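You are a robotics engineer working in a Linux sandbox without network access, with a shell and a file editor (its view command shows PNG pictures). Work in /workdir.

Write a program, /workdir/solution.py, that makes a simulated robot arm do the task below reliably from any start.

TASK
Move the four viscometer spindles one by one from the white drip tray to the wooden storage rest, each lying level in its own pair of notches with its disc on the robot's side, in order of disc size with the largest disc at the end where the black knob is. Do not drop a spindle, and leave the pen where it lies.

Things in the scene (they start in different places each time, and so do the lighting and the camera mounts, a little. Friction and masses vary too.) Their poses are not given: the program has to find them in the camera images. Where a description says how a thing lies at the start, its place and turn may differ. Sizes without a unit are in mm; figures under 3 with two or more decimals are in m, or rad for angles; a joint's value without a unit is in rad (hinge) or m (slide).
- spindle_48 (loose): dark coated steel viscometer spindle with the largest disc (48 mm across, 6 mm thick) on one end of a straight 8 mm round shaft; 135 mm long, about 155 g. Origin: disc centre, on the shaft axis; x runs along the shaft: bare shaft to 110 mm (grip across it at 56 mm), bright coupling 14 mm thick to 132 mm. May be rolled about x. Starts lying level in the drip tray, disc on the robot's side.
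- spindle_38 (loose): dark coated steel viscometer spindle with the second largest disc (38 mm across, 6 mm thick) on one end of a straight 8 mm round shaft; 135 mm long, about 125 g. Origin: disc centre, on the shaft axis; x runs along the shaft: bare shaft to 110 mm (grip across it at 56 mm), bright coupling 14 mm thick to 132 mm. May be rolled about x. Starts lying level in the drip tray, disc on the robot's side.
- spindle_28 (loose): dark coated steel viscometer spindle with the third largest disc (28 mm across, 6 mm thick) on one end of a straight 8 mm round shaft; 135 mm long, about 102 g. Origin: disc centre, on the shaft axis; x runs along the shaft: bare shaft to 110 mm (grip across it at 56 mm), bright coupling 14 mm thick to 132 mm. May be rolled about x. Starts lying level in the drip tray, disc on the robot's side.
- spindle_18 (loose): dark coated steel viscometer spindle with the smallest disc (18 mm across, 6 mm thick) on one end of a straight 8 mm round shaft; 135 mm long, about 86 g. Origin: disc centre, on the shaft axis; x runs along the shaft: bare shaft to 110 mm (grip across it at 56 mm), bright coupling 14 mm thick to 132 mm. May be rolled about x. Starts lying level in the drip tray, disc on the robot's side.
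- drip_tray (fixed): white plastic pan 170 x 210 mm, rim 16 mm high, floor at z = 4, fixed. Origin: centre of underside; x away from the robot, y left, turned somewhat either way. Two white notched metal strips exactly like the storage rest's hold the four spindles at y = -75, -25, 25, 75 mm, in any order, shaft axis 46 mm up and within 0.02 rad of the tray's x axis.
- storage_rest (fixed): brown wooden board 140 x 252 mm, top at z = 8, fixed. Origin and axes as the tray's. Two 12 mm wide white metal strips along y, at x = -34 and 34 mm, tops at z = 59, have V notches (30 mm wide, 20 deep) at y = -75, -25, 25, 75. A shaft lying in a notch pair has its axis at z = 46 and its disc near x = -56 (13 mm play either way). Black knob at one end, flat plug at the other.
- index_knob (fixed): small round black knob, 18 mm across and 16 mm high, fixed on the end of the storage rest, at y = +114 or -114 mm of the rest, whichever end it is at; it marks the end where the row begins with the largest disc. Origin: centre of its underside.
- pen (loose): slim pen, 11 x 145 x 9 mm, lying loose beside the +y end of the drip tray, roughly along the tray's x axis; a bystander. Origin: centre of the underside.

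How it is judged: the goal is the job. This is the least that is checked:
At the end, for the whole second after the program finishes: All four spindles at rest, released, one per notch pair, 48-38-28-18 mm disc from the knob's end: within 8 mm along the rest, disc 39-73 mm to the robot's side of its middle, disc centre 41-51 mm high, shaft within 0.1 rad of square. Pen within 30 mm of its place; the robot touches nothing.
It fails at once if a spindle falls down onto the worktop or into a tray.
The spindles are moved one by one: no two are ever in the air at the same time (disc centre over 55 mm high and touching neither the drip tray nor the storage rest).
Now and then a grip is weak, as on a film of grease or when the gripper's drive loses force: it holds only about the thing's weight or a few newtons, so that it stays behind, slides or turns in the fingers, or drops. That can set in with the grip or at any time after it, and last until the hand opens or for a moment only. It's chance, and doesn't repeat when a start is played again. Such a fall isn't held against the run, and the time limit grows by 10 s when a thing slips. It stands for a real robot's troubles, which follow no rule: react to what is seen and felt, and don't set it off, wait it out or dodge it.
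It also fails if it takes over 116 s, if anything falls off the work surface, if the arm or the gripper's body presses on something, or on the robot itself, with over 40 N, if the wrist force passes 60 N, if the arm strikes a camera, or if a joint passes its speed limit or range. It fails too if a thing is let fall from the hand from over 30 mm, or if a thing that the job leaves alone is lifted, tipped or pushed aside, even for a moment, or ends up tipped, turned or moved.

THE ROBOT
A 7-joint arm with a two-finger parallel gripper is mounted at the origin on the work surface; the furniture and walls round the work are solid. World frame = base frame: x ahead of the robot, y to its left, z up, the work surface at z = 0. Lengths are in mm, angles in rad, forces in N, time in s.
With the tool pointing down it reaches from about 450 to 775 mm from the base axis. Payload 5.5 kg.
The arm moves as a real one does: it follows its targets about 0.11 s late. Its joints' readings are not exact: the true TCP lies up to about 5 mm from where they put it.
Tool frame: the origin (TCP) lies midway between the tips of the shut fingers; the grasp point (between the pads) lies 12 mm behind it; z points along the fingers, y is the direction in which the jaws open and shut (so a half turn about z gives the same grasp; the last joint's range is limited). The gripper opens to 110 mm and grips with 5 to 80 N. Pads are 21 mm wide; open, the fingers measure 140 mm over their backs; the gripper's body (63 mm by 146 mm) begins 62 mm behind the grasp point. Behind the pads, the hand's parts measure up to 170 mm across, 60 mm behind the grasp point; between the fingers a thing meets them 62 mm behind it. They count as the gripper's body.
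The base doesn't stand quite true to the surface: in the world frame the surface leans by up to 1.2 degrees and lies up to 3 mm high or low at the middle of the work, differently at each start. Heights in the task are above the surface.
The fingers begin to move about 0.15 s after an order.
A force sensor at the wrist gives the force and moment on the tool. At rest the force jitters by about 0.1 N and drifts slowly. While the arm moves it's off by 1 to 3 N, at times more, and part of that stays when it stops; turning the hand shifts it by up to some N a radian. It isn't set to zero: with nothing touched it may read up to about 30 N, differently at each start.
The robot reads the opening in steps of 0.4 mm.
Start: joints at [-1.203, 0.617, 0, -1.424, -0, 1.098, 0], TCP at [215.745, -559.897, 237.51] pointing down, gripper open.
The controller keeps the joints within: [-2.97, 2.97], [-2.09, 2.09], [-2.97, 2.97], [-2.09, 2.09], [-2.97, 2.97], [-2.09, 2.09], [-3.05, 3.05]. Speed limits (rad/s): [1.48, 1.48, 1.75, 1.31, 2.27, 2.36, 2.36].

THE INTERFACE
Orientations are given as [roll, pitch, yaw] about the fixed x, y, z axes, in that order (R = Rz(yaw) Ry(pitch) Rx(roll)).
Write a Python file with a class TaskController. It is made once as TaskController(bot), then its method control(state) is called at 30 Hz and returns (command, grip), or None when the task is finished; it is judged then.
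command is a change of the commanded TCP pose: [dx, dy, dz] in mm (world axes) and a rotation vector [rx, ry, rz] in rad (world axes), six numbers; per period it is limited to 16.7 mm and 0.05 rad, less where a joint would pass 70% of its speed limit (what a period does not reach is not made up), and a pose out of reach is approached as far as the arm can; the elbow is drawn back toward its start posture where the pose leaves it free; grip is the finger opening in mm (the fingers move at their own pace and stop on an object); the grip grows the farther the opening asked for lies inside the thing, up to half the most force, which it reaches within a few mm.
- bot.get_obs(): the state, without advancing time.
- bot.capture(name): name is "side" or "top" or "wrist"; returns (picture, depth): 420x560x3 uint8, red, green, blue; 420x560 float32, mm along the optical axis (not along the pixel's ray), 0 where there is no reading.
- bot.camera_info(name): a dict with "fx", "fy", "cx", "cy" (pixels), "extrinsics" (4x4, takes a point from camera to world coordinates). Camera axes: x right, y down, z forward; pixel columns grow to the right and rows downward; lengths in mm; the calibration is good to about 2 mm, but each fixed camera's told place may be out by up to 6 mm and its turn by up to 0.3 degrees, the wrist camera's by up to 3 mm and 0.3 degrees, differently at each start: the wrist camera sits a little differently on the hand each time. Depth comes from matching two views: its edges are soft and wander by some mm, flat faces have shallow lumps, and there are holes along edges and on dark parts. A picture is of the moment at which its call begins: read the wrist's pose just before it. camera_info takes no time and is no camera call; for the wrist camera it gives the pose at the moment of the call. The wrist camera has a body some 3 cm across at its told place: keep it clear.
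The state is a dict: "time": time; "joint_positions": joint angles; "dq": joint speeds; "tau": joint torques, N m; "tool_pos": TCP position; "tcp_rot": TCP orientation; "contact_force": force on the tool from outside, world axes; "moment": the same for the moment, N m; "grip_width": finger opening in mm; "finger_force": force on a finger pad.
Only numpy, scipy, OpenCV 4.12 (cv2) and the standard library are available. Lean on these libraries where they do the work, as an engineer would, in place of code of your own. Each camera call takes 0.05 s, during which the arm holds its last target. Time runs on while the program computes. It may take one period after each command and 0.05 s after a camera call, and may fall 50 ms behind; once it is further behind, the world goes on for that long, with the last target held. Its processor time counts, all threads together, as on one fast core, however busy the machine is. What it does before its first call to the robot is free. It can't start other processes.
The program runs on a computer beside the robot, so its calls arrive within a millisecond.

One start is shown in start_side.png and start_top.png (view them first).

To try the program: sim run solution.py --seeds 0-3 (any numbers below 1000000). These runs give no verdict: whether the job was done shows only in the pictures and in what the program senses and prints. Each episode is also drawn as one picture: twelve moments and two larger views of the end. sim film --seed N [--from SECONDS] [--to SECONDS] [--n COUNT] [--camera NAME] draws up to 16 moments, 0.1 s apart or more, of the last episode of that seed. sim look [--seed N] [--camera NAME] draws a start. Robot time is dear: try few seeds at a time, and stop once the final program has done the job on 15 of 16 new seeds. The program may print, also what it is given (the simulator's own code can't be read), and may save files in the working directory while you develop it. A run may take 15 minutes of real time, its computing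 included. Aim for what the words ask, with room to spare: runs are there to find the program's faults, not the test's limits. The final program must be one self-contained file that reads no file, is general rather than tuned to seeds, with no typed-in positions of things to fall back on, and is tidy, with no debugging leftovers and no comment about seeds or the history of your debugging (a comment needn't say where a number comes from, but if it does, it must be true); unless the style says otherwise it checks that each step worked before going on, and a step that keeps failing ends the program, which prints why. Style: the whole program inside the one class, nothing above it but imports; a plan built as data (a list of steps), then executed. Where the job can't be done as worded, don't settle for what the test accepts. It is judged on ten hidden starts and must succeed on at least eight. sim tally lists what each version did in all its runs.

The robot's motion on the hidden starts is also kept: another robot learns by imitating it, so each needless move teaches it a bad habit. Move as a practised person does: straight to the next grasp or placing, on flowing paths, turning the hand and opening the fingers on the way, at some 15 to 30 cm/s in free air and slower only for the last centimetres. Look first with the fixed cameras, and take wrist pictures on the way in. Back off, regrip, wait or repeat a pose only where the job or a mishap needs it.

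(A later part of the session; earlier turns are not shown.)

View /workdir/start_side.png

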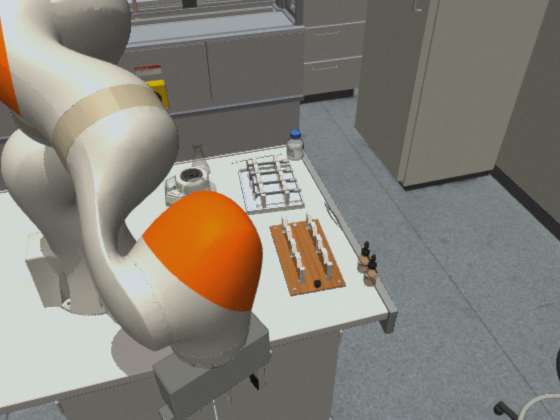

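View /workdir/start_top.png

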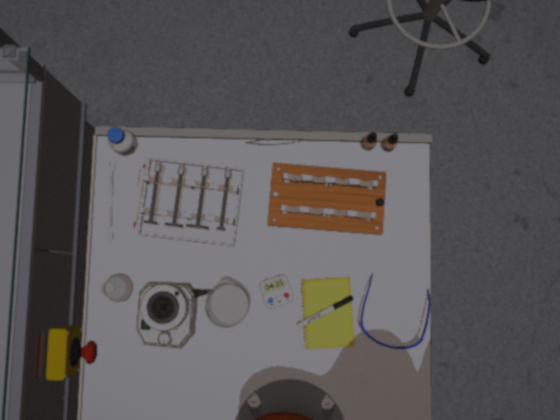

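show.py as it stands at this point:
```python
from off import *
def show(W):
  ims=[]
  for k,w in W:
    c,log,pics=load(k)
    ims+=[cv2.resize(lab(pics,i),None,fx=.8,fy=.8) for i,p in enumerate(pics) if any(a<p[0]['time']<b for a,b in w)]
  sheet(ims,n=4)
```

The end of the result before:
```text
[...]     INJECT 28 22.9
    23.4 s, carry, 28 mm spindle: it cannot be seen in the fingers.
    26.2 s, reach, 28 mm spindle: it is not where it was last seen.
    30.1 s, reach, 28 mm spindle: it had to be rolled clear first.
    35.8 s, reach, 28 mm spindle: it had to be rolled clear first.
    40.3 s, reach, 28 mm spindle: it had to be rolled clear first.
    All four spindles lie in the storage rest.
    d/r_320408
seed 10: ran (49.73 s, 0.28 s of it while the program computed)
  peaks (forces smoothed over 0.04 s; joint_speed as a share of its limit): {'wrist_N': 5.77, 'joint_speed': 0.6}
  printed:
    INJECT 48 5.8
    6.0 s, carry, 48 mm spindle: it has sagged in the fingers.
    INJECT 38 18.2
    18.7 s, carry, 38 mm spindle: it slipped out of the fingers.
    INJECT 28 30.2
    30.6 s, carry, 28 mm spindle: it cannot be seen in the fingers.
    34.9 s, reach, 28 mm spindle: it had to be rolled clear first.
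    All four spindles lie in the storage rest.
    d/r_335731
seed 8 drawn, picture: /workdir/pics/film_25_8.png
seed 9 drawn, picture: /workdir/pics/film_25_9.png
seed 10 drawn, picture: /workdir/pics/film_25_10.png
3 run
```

```bash
cd /workdir; cat > inj2.py <<'E'

def inject(s,st,r):
    I=s.inj
    if not I:
        g=np.random.default_rng(int(s.bot.pics[0][1]['extrinsics'][0,3]*1000))
        for z in (48,38,18): I[int(z)]=[g.uniform(0,.5),None,g.uniform(7.9,8.04),g.uniform(.3,.6)]
    n,z,t=s.phase
    if z in I:
        if I[z][1] is None and n=='carry' and st['time']-t>I[z][0]: I[z][1]=st['time'];print('INJECT',z,np.array(I[z]))
        if I[z][1] and st['time']-I[z][1]<I[z][3]: return r[0],I[z][2]
    return r
E
rm d/r_*.txt; cat solution.py dev_tail.py inj2.py > dev.py && sim run dev.py --seeds 11-12; grep -h -E "hand|lay|search|set_d|none" d/r_*.txt | cut -c1-100
```

View /workdir/pics/film_25_9.png

```text
seed 11: stopped at 10.13 s: the force at the wrist passed 60 N (10.13 s, 0.1 s of it while the program computed)
  peaks (forces smoothed over 0.04 s; joint_speed as a share of its limit): {'wrist_N': 113.37, 'joint_speed': 0.56}
  printed:
    INJECT 48 [0.5  5.42 7.98 0.48]
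    5.9 s, carry, 48 mm spindle: it has sagged in the fingers.
    d/r_294538
seed 12: ran (50.87 s, 0.28 s of it while the program computed)
  peaks (forces smoothed over 0.04 s; joint_speed as a share of its limit): {'wrist_N': 10.27, 'joint_speed': 0.5}
  printed:
    INJECT 48 [0.22 4.19 7.99 0.36]
    4.5 s, carry, 48 mm spindle: it has sagged in the fingers.
    INJECT 38 [ 0.05 16.11  7.92  0.34]
    16.5 s, carry, 38 mm spindle: it has sagged in the fingers.
    INJECT 18 [ 0.05 30.91  7.99  0.39]
    31.3 s, carry, 18 mm spindle: it cannot be seen in the fingers.
    36.0 s, reach, 18 mm spindle: it had to be rolled clear first.
    41.3 s, reach, 18 mm spindle: it had to be rolled clear first.
    All four spindles lie in the storage rest.
    d/r_290506
seed 11 drawn, picture: /workdir/pics/film_27_11.png
seed 12 drawn, picture: /workdir/pics/film_27_12.png
2 run
3.98 pic 2 match 1 hand 48 [22  0] [-55.22   0.04  19.23] [100.     0.11  -0.13]
4.49 pic 3 match 1 hand 48 [23  0] [-53.97   0.52   1.53] [97.92 -0.1  20.29]
5.17 == search 48
8.57 pic 6 match 1 hand 48 [21  0] [-59.22  -0.11   3.47] [100.     0.34   0.23]
9.09 pic 7 match 1 hand 48 [23  0] [-59.55   1.05   3.47] [100.    -0.65   0.15]
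9.61 pic 8 match 1 hand 48 [19  0] [-59.37  -0.16   4.11] [100.     0.36  -0.48]
10.12 pic 9 match 1 hand 48 [21  0] [-59.54  -0.06   3.31] [100.     0.33   0.36]
10.41 pic 10 match 1 hand 48 [21  0] [-59.37  -0.18   3.15] [100.     0.36   0.47]
10.49 == lay 48
16.02 pic 13 match 1 hand 38 [22  0] [-55.31   0.63  18.68] [100.    -0.55   0.19]
16.54 pic 14 match none 1
16.54 pic 14 match 3542 hand 38 [26  0] [-50.87   0.24  -6.88] [91.45 -0.01 40.45]
16.99 pic 15 match 1 hand 38 [23  0] [-47.58   0.2  -15.36] [84.81 -0.11 52.99]
17.11 pic 16 match 1 hand 38 [22  0] [-47.19   0.27 -15.72] [84.48 -0.2  53.5 ]
17.62 pic 17 match 1 hand 38 [22  0] [-47.3    0.4  -15.55] [84.56 -0.27 53.37]
18.14 pic 18 match 1 hand 38 [22  0] [-47.23   0.25 -15.63] [84.54 -0.14 53.41]
18.66 pic 19 match 1 hand 38 [23  0] [-47.24   0.57 -15.67] [84.54 -0.46 53.42]
18.98 pic 20 match 1 hand 38 [24  0] [-47.31   1.04 -15.49] [84.66 -0.99 53.21]
19.06 == lay 38
24.59 pic 23 match 1 hand 28 [21  0] [-55.37   0.38  18.84] [100.    -0.11  -0.02]
25.11 pic 24 match 1 hand 28 [22  0] [-55.53   0.96  18.81] [100.    -0.75   0.02]
25.62 pic 25 match 1 hand 28 [22  0] [-55.74   0.66  18.7 ] [100.    -0.36   0.14]
26.18 pic 26 match 1 hand 28 [21  0] [-55.4   -0.13  18.77] [100.     0.27  -0.06]
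26.26 == lay 28
30.82 pic 29 match 1 hand 18 [22  0] [-55.33   0.22  19.49] [100.    -0.1   -0.61]
31.34 pic 30 match none 1
31.34 pic 30 match none 3542
32.02 == search 18
32.83 pic 31 match none 90
33.48 pic 32 match none 90
36.29 == search 18
37.56 pic 33 match none 90
41.60 == search 18
42.87 pic 36 match none 90
42.87 pic 36 match none 90
42.87 pic 36 match none 90
43.90 pic 38 match none 90
46.42 pic 39 match 1 hand 18 [22  0] [-55.52   0.26   4.28] [100.    -0.17  -0.08]
46.93 pic 40 match 1 hand 18 [22  0] [-55.5   -0.25   4.59] [100.     0.46  -0.37]
47.02 == lay 18
4.90 pic 2 match 1 hand 48 [22  0] [-55.13  -0.3   19.36] [100.     0.58   0.54]
5.42 pic 3 match 1 hand 48 [22  0] [-55.02   0.31  19.48] [100.    -0.09   0.23]
5.93 pic 4 match none 1
5.93 pic 4 match 3542 hand 48 [23  0] [-43.54   3.51 -62.51] [62.68 -4.54 77.78]
6.38 pic 5 match none 1
6.38 pic 5 match none 3542
6.38 == set_down 48
7.67 == search 48
```

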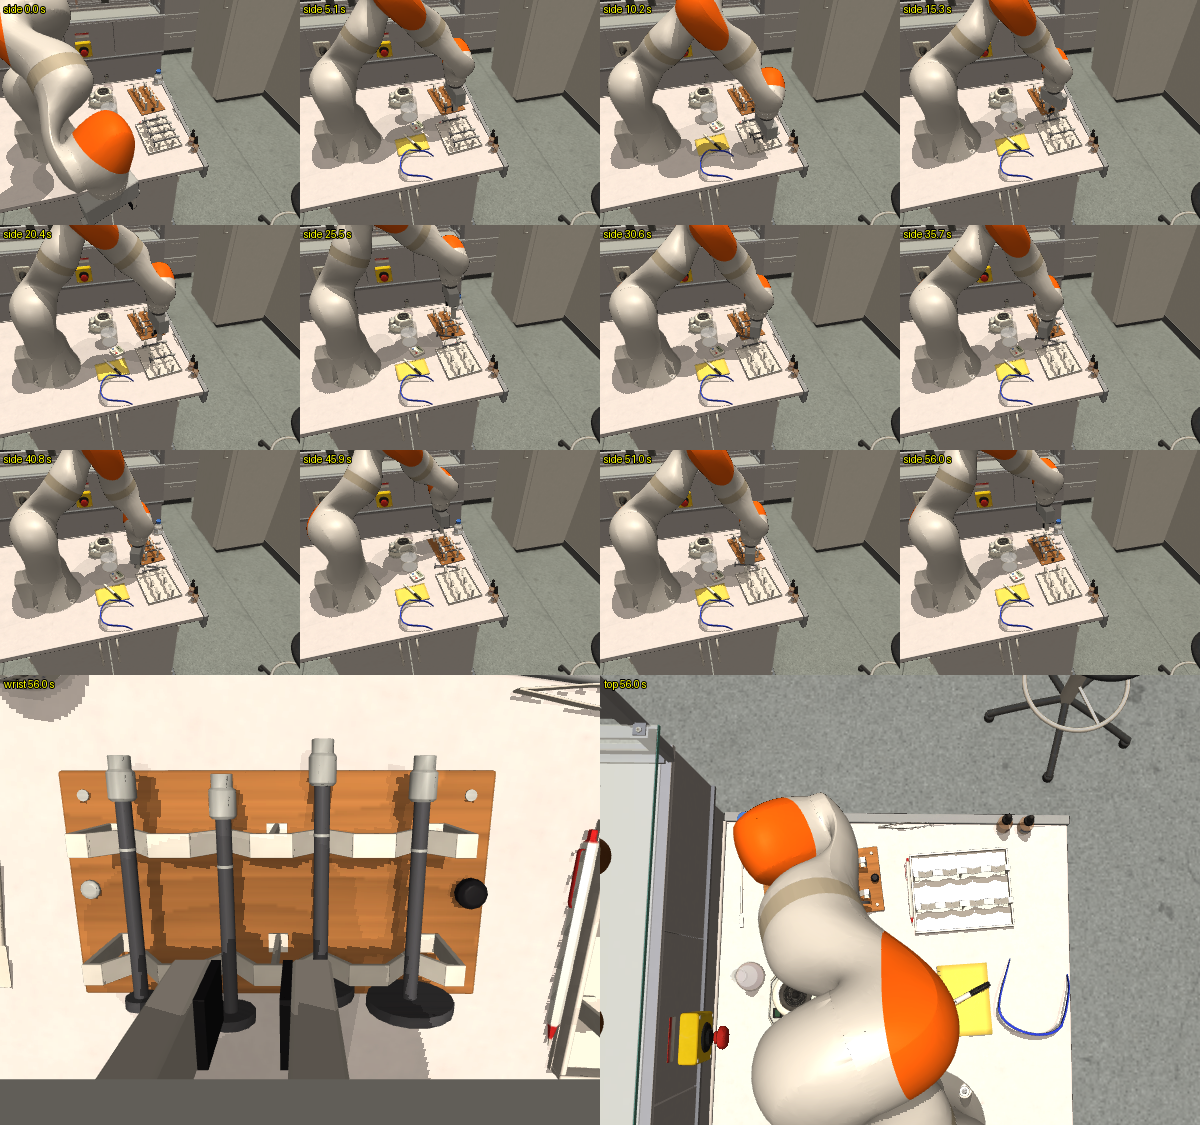

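```bash
cd /workdir; python3 -c "
from show import *
c,log,pics=load(294538)
D=lambda i:cv2.applyColorMap(np.clip(pics[i][3],0,255).astype('u1'),cv2.COLORMAP_TURBO)[...,::-1]
sheet([lab(pics,i) for i in range(4,len(pics))]+[D(4),D(5)])
trace(log,5.7,11,3)"; sim film --seed 11 --from 5.5 --to 10.2 --n 12
```

View /workdir/a.png

```text
5.70 [464.79   2.59  85.01] [ -0.22 -29.77   0.01] [-0.2  -1.07 -1.33] 0.0 7.8 1.3
5.80 [464.77 -19.25  85.01] [ -0.23 -29.8    0.01] [ 0.52 -0.88 -0.63] 0.0 8.1 0.2
5.90 [464.66 -41.11  85.  ] [ -0.16 -37.09   0.01] [-0.22  1.55 -0.89] 0.0 8.1 1.1
6.05 [464.72 -74.26  85.02] [ -0.24 -19.98  -0.01] [ 1.32 10.73  1.97] 0.0 8.1 31.1
6.15 [464.55 -88.97  85.03] [-0.08 -6.72 -0.02] [-1.69 -1.18  1.  ] 0.0 6.7 36.3
6.25 [464.45 -94.69  84.99] [ 0.03 -1.    0.03] [ 0.64 -0.89 -1.34] 0.0 6.7 38.0
6.35 [464.45 -95.51  85.  ] [ 0.02 -0.19  0.02] [ 0.19 -0.17 -1.14] 0.0 6.7 38.0
6.50 [464.46 -95.71  84.81] [ 0.01  0.02 -2.8 ] [ 0.12  0.24 -0.45] 7.1 6.7 38.0
6.60 [464.48 -95.73  82.87] [-0.    0.03 -3.86] [ 0.15  0.3  -0.82] 7.1 7.0 22.2
6.70 [464.43 -95.73  80.07] [ 0.04  0.04 -4.05] [-0.21 -0.28 -0.98] 7.1 7.4 10.3
6.80 [464.41 -95.76  77.09] [ 0.07  0.06 -4.07] [-0.13 -0.79 -0.46] 7.1 7.4 9.6
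6.90 [464.47 -95.76  74.12] [ 0.    0.07 -4.1 ] [ 0.59 -0.86  0.91] 7.1 7.4 9.8
7.00 [464.49 -95.75  71.13] [-0.01  0.06 -4.12] [ 0.8  -0.06  1.23] 7.1 7.4 9.8
7.10 [464.51 -95.73  68.13] [-0.04  0.03 -4.12] [ 0.33 -0.38  1.28] 7.1 7.4 9.6
7.20 [464.43 -95.71  65.11] [ 0.04  0.01 -4.1 ] [-0.33 -0.38  0.73] 7.1 7.4 9.3
7.30 [464.41 -95.75  62.11] [ 0.07  0.06 -4.1 ] [-0.45 -1.18  1.11] 7.1 7.4 9.5
7.40 [464.43 -95.8   59.13] [ 0.05  0.11 -4.12] [-0.98 -1.63  1.79] 7.1 7.4 10.7
7.50 [464.48 -95.88  56.2 ] [-0.06  0.03  0.93] [ 0.61 -2.54  1.56] 20.0 7.4 12.2
7.60 [464.19 -95.93  56.5 ] [0.23 0.08 0.63] [-1.98 -2.38  1.49] 20.0 7.4 11.7
7.70 [464.43 -95.88  57.04] [-0.01  0.03  0.49] [ 0.61 -0.16  0.34] 20.0 17.0 0.0
7.80 [464.41 -95.87  57.5 ] [0.   0.02 5.2 ] [ 0.64 -0.11 -0.62] 20.0 19.6 0.0
7.90 [464.28 -95.84  61.18] [ 0.1  -0.01 15.39] [-0.11 -0.15 -1.9 ] 20.0 20.0 0.0
8.00 [464.22 -95.87  72.03] [ 0.12  0.03 23.09] [ 0.17  0.26 -0.85] 100.0 20.0 0.0
8.10 [464.36 -95.88  88.65] [-0.05  0.04 22.64] [0.39 0.07 0.16] 100.0 20.0 0.0
8.20 [464.5  -95.94 105.25] [-0.2   0.1  14.04] [0.65 0.04 1.27] 100.0 40.0 0.0
8.30 [464.57 -95.92 115.95] [-0.27  0.08  4.62] [ 0.42 -0.25  1.88] 100.0 79.2 0.0
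8.40 [464.45 -95.89 119.71] [-0.16  0.05  0.85] [ 0.24 -0.03  0.53] 100.0 97.3 0.0
8.50 [464.36 -95.88 120.45] [-0.06  0.05  0.11] [ 0.31  0.18 -0.03] 100.0 99.5 0.0
8.60 [464.3  -95.87 120.55] [-0.07  0.03 -0.02] [ 0.19 -0.02 -0.24] 36.0 99.9 0.0
8.75 [464.24 -95.85 120.53] [-2.55  0.18 -1.4 ] [ 0.6   0.08 -0.12] 36.0 99.9 0.0
8.85 [462.47 -95.73 119.55] [-8.24  0.53 -4.52] [ 1.44 -0.25  1.19] 36.0 91.0 0.0
8.95 [456.79 -95.37 116.38] [-8.7   0.56 -4.74] [ 0.41 -0.36  0.49] 36.0 54.4 0.0
9.05 [450.35 -94.98 112.89] [-3.42  0.24 -1.89] [-0.75  0.11 -0.01] 36.0 38.1 0.0
9.20 [447.2  -94.78 111.18] [-0.27  0.05 -0.17] [ 0.47 -0.23  0.3 ] 36.0 36.3 0.0
9.30 [446.96 -94.76 111.03] [-0.03  0.02 -0.03] [0.62 0.02 0.48] 36.0 35.9 0.0
9.40 [446.93 -94.77 111.02] [ 0.    0.03 -0.01] [0.72 0.25 0.49] 36.0 35.9 0.0
9.55 [446.94 -94.76 111.02] [-1.46  0.11 -0.01] [0.66 0.35 0.3 ] 36.0 35.9 0.0
9.65 [445.82 -94.71 110.99] [-13.37   0.83  -1.97] [4.22 0.1  0.65] 36.0 35.9 0.0
9.75 [437.25 -94.14 109.42] [-17.03   0.98 -11.29] [1.47 0.78 2.  ] 36.0 35.9 0.0
9.85 [426.46 -93.95 101.45] [ -6.08   0.77 -20.97] [-3.71 -0.14  2.89] 36.0 35.9 0.0
9.95 [425.09 -94.22  86.67] [ -3.05   0.94 -24.51] [-1.23 -0.17  1.57] 36.0 35.9 0.0
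10.05 [426.28 -94.35  69.03] [ -2.59   0.95 -25.07] [ 0.34 -0.47  0.39] 36.0 35.9 0.0
picture: /workdir/pics/part_0_11.png
```

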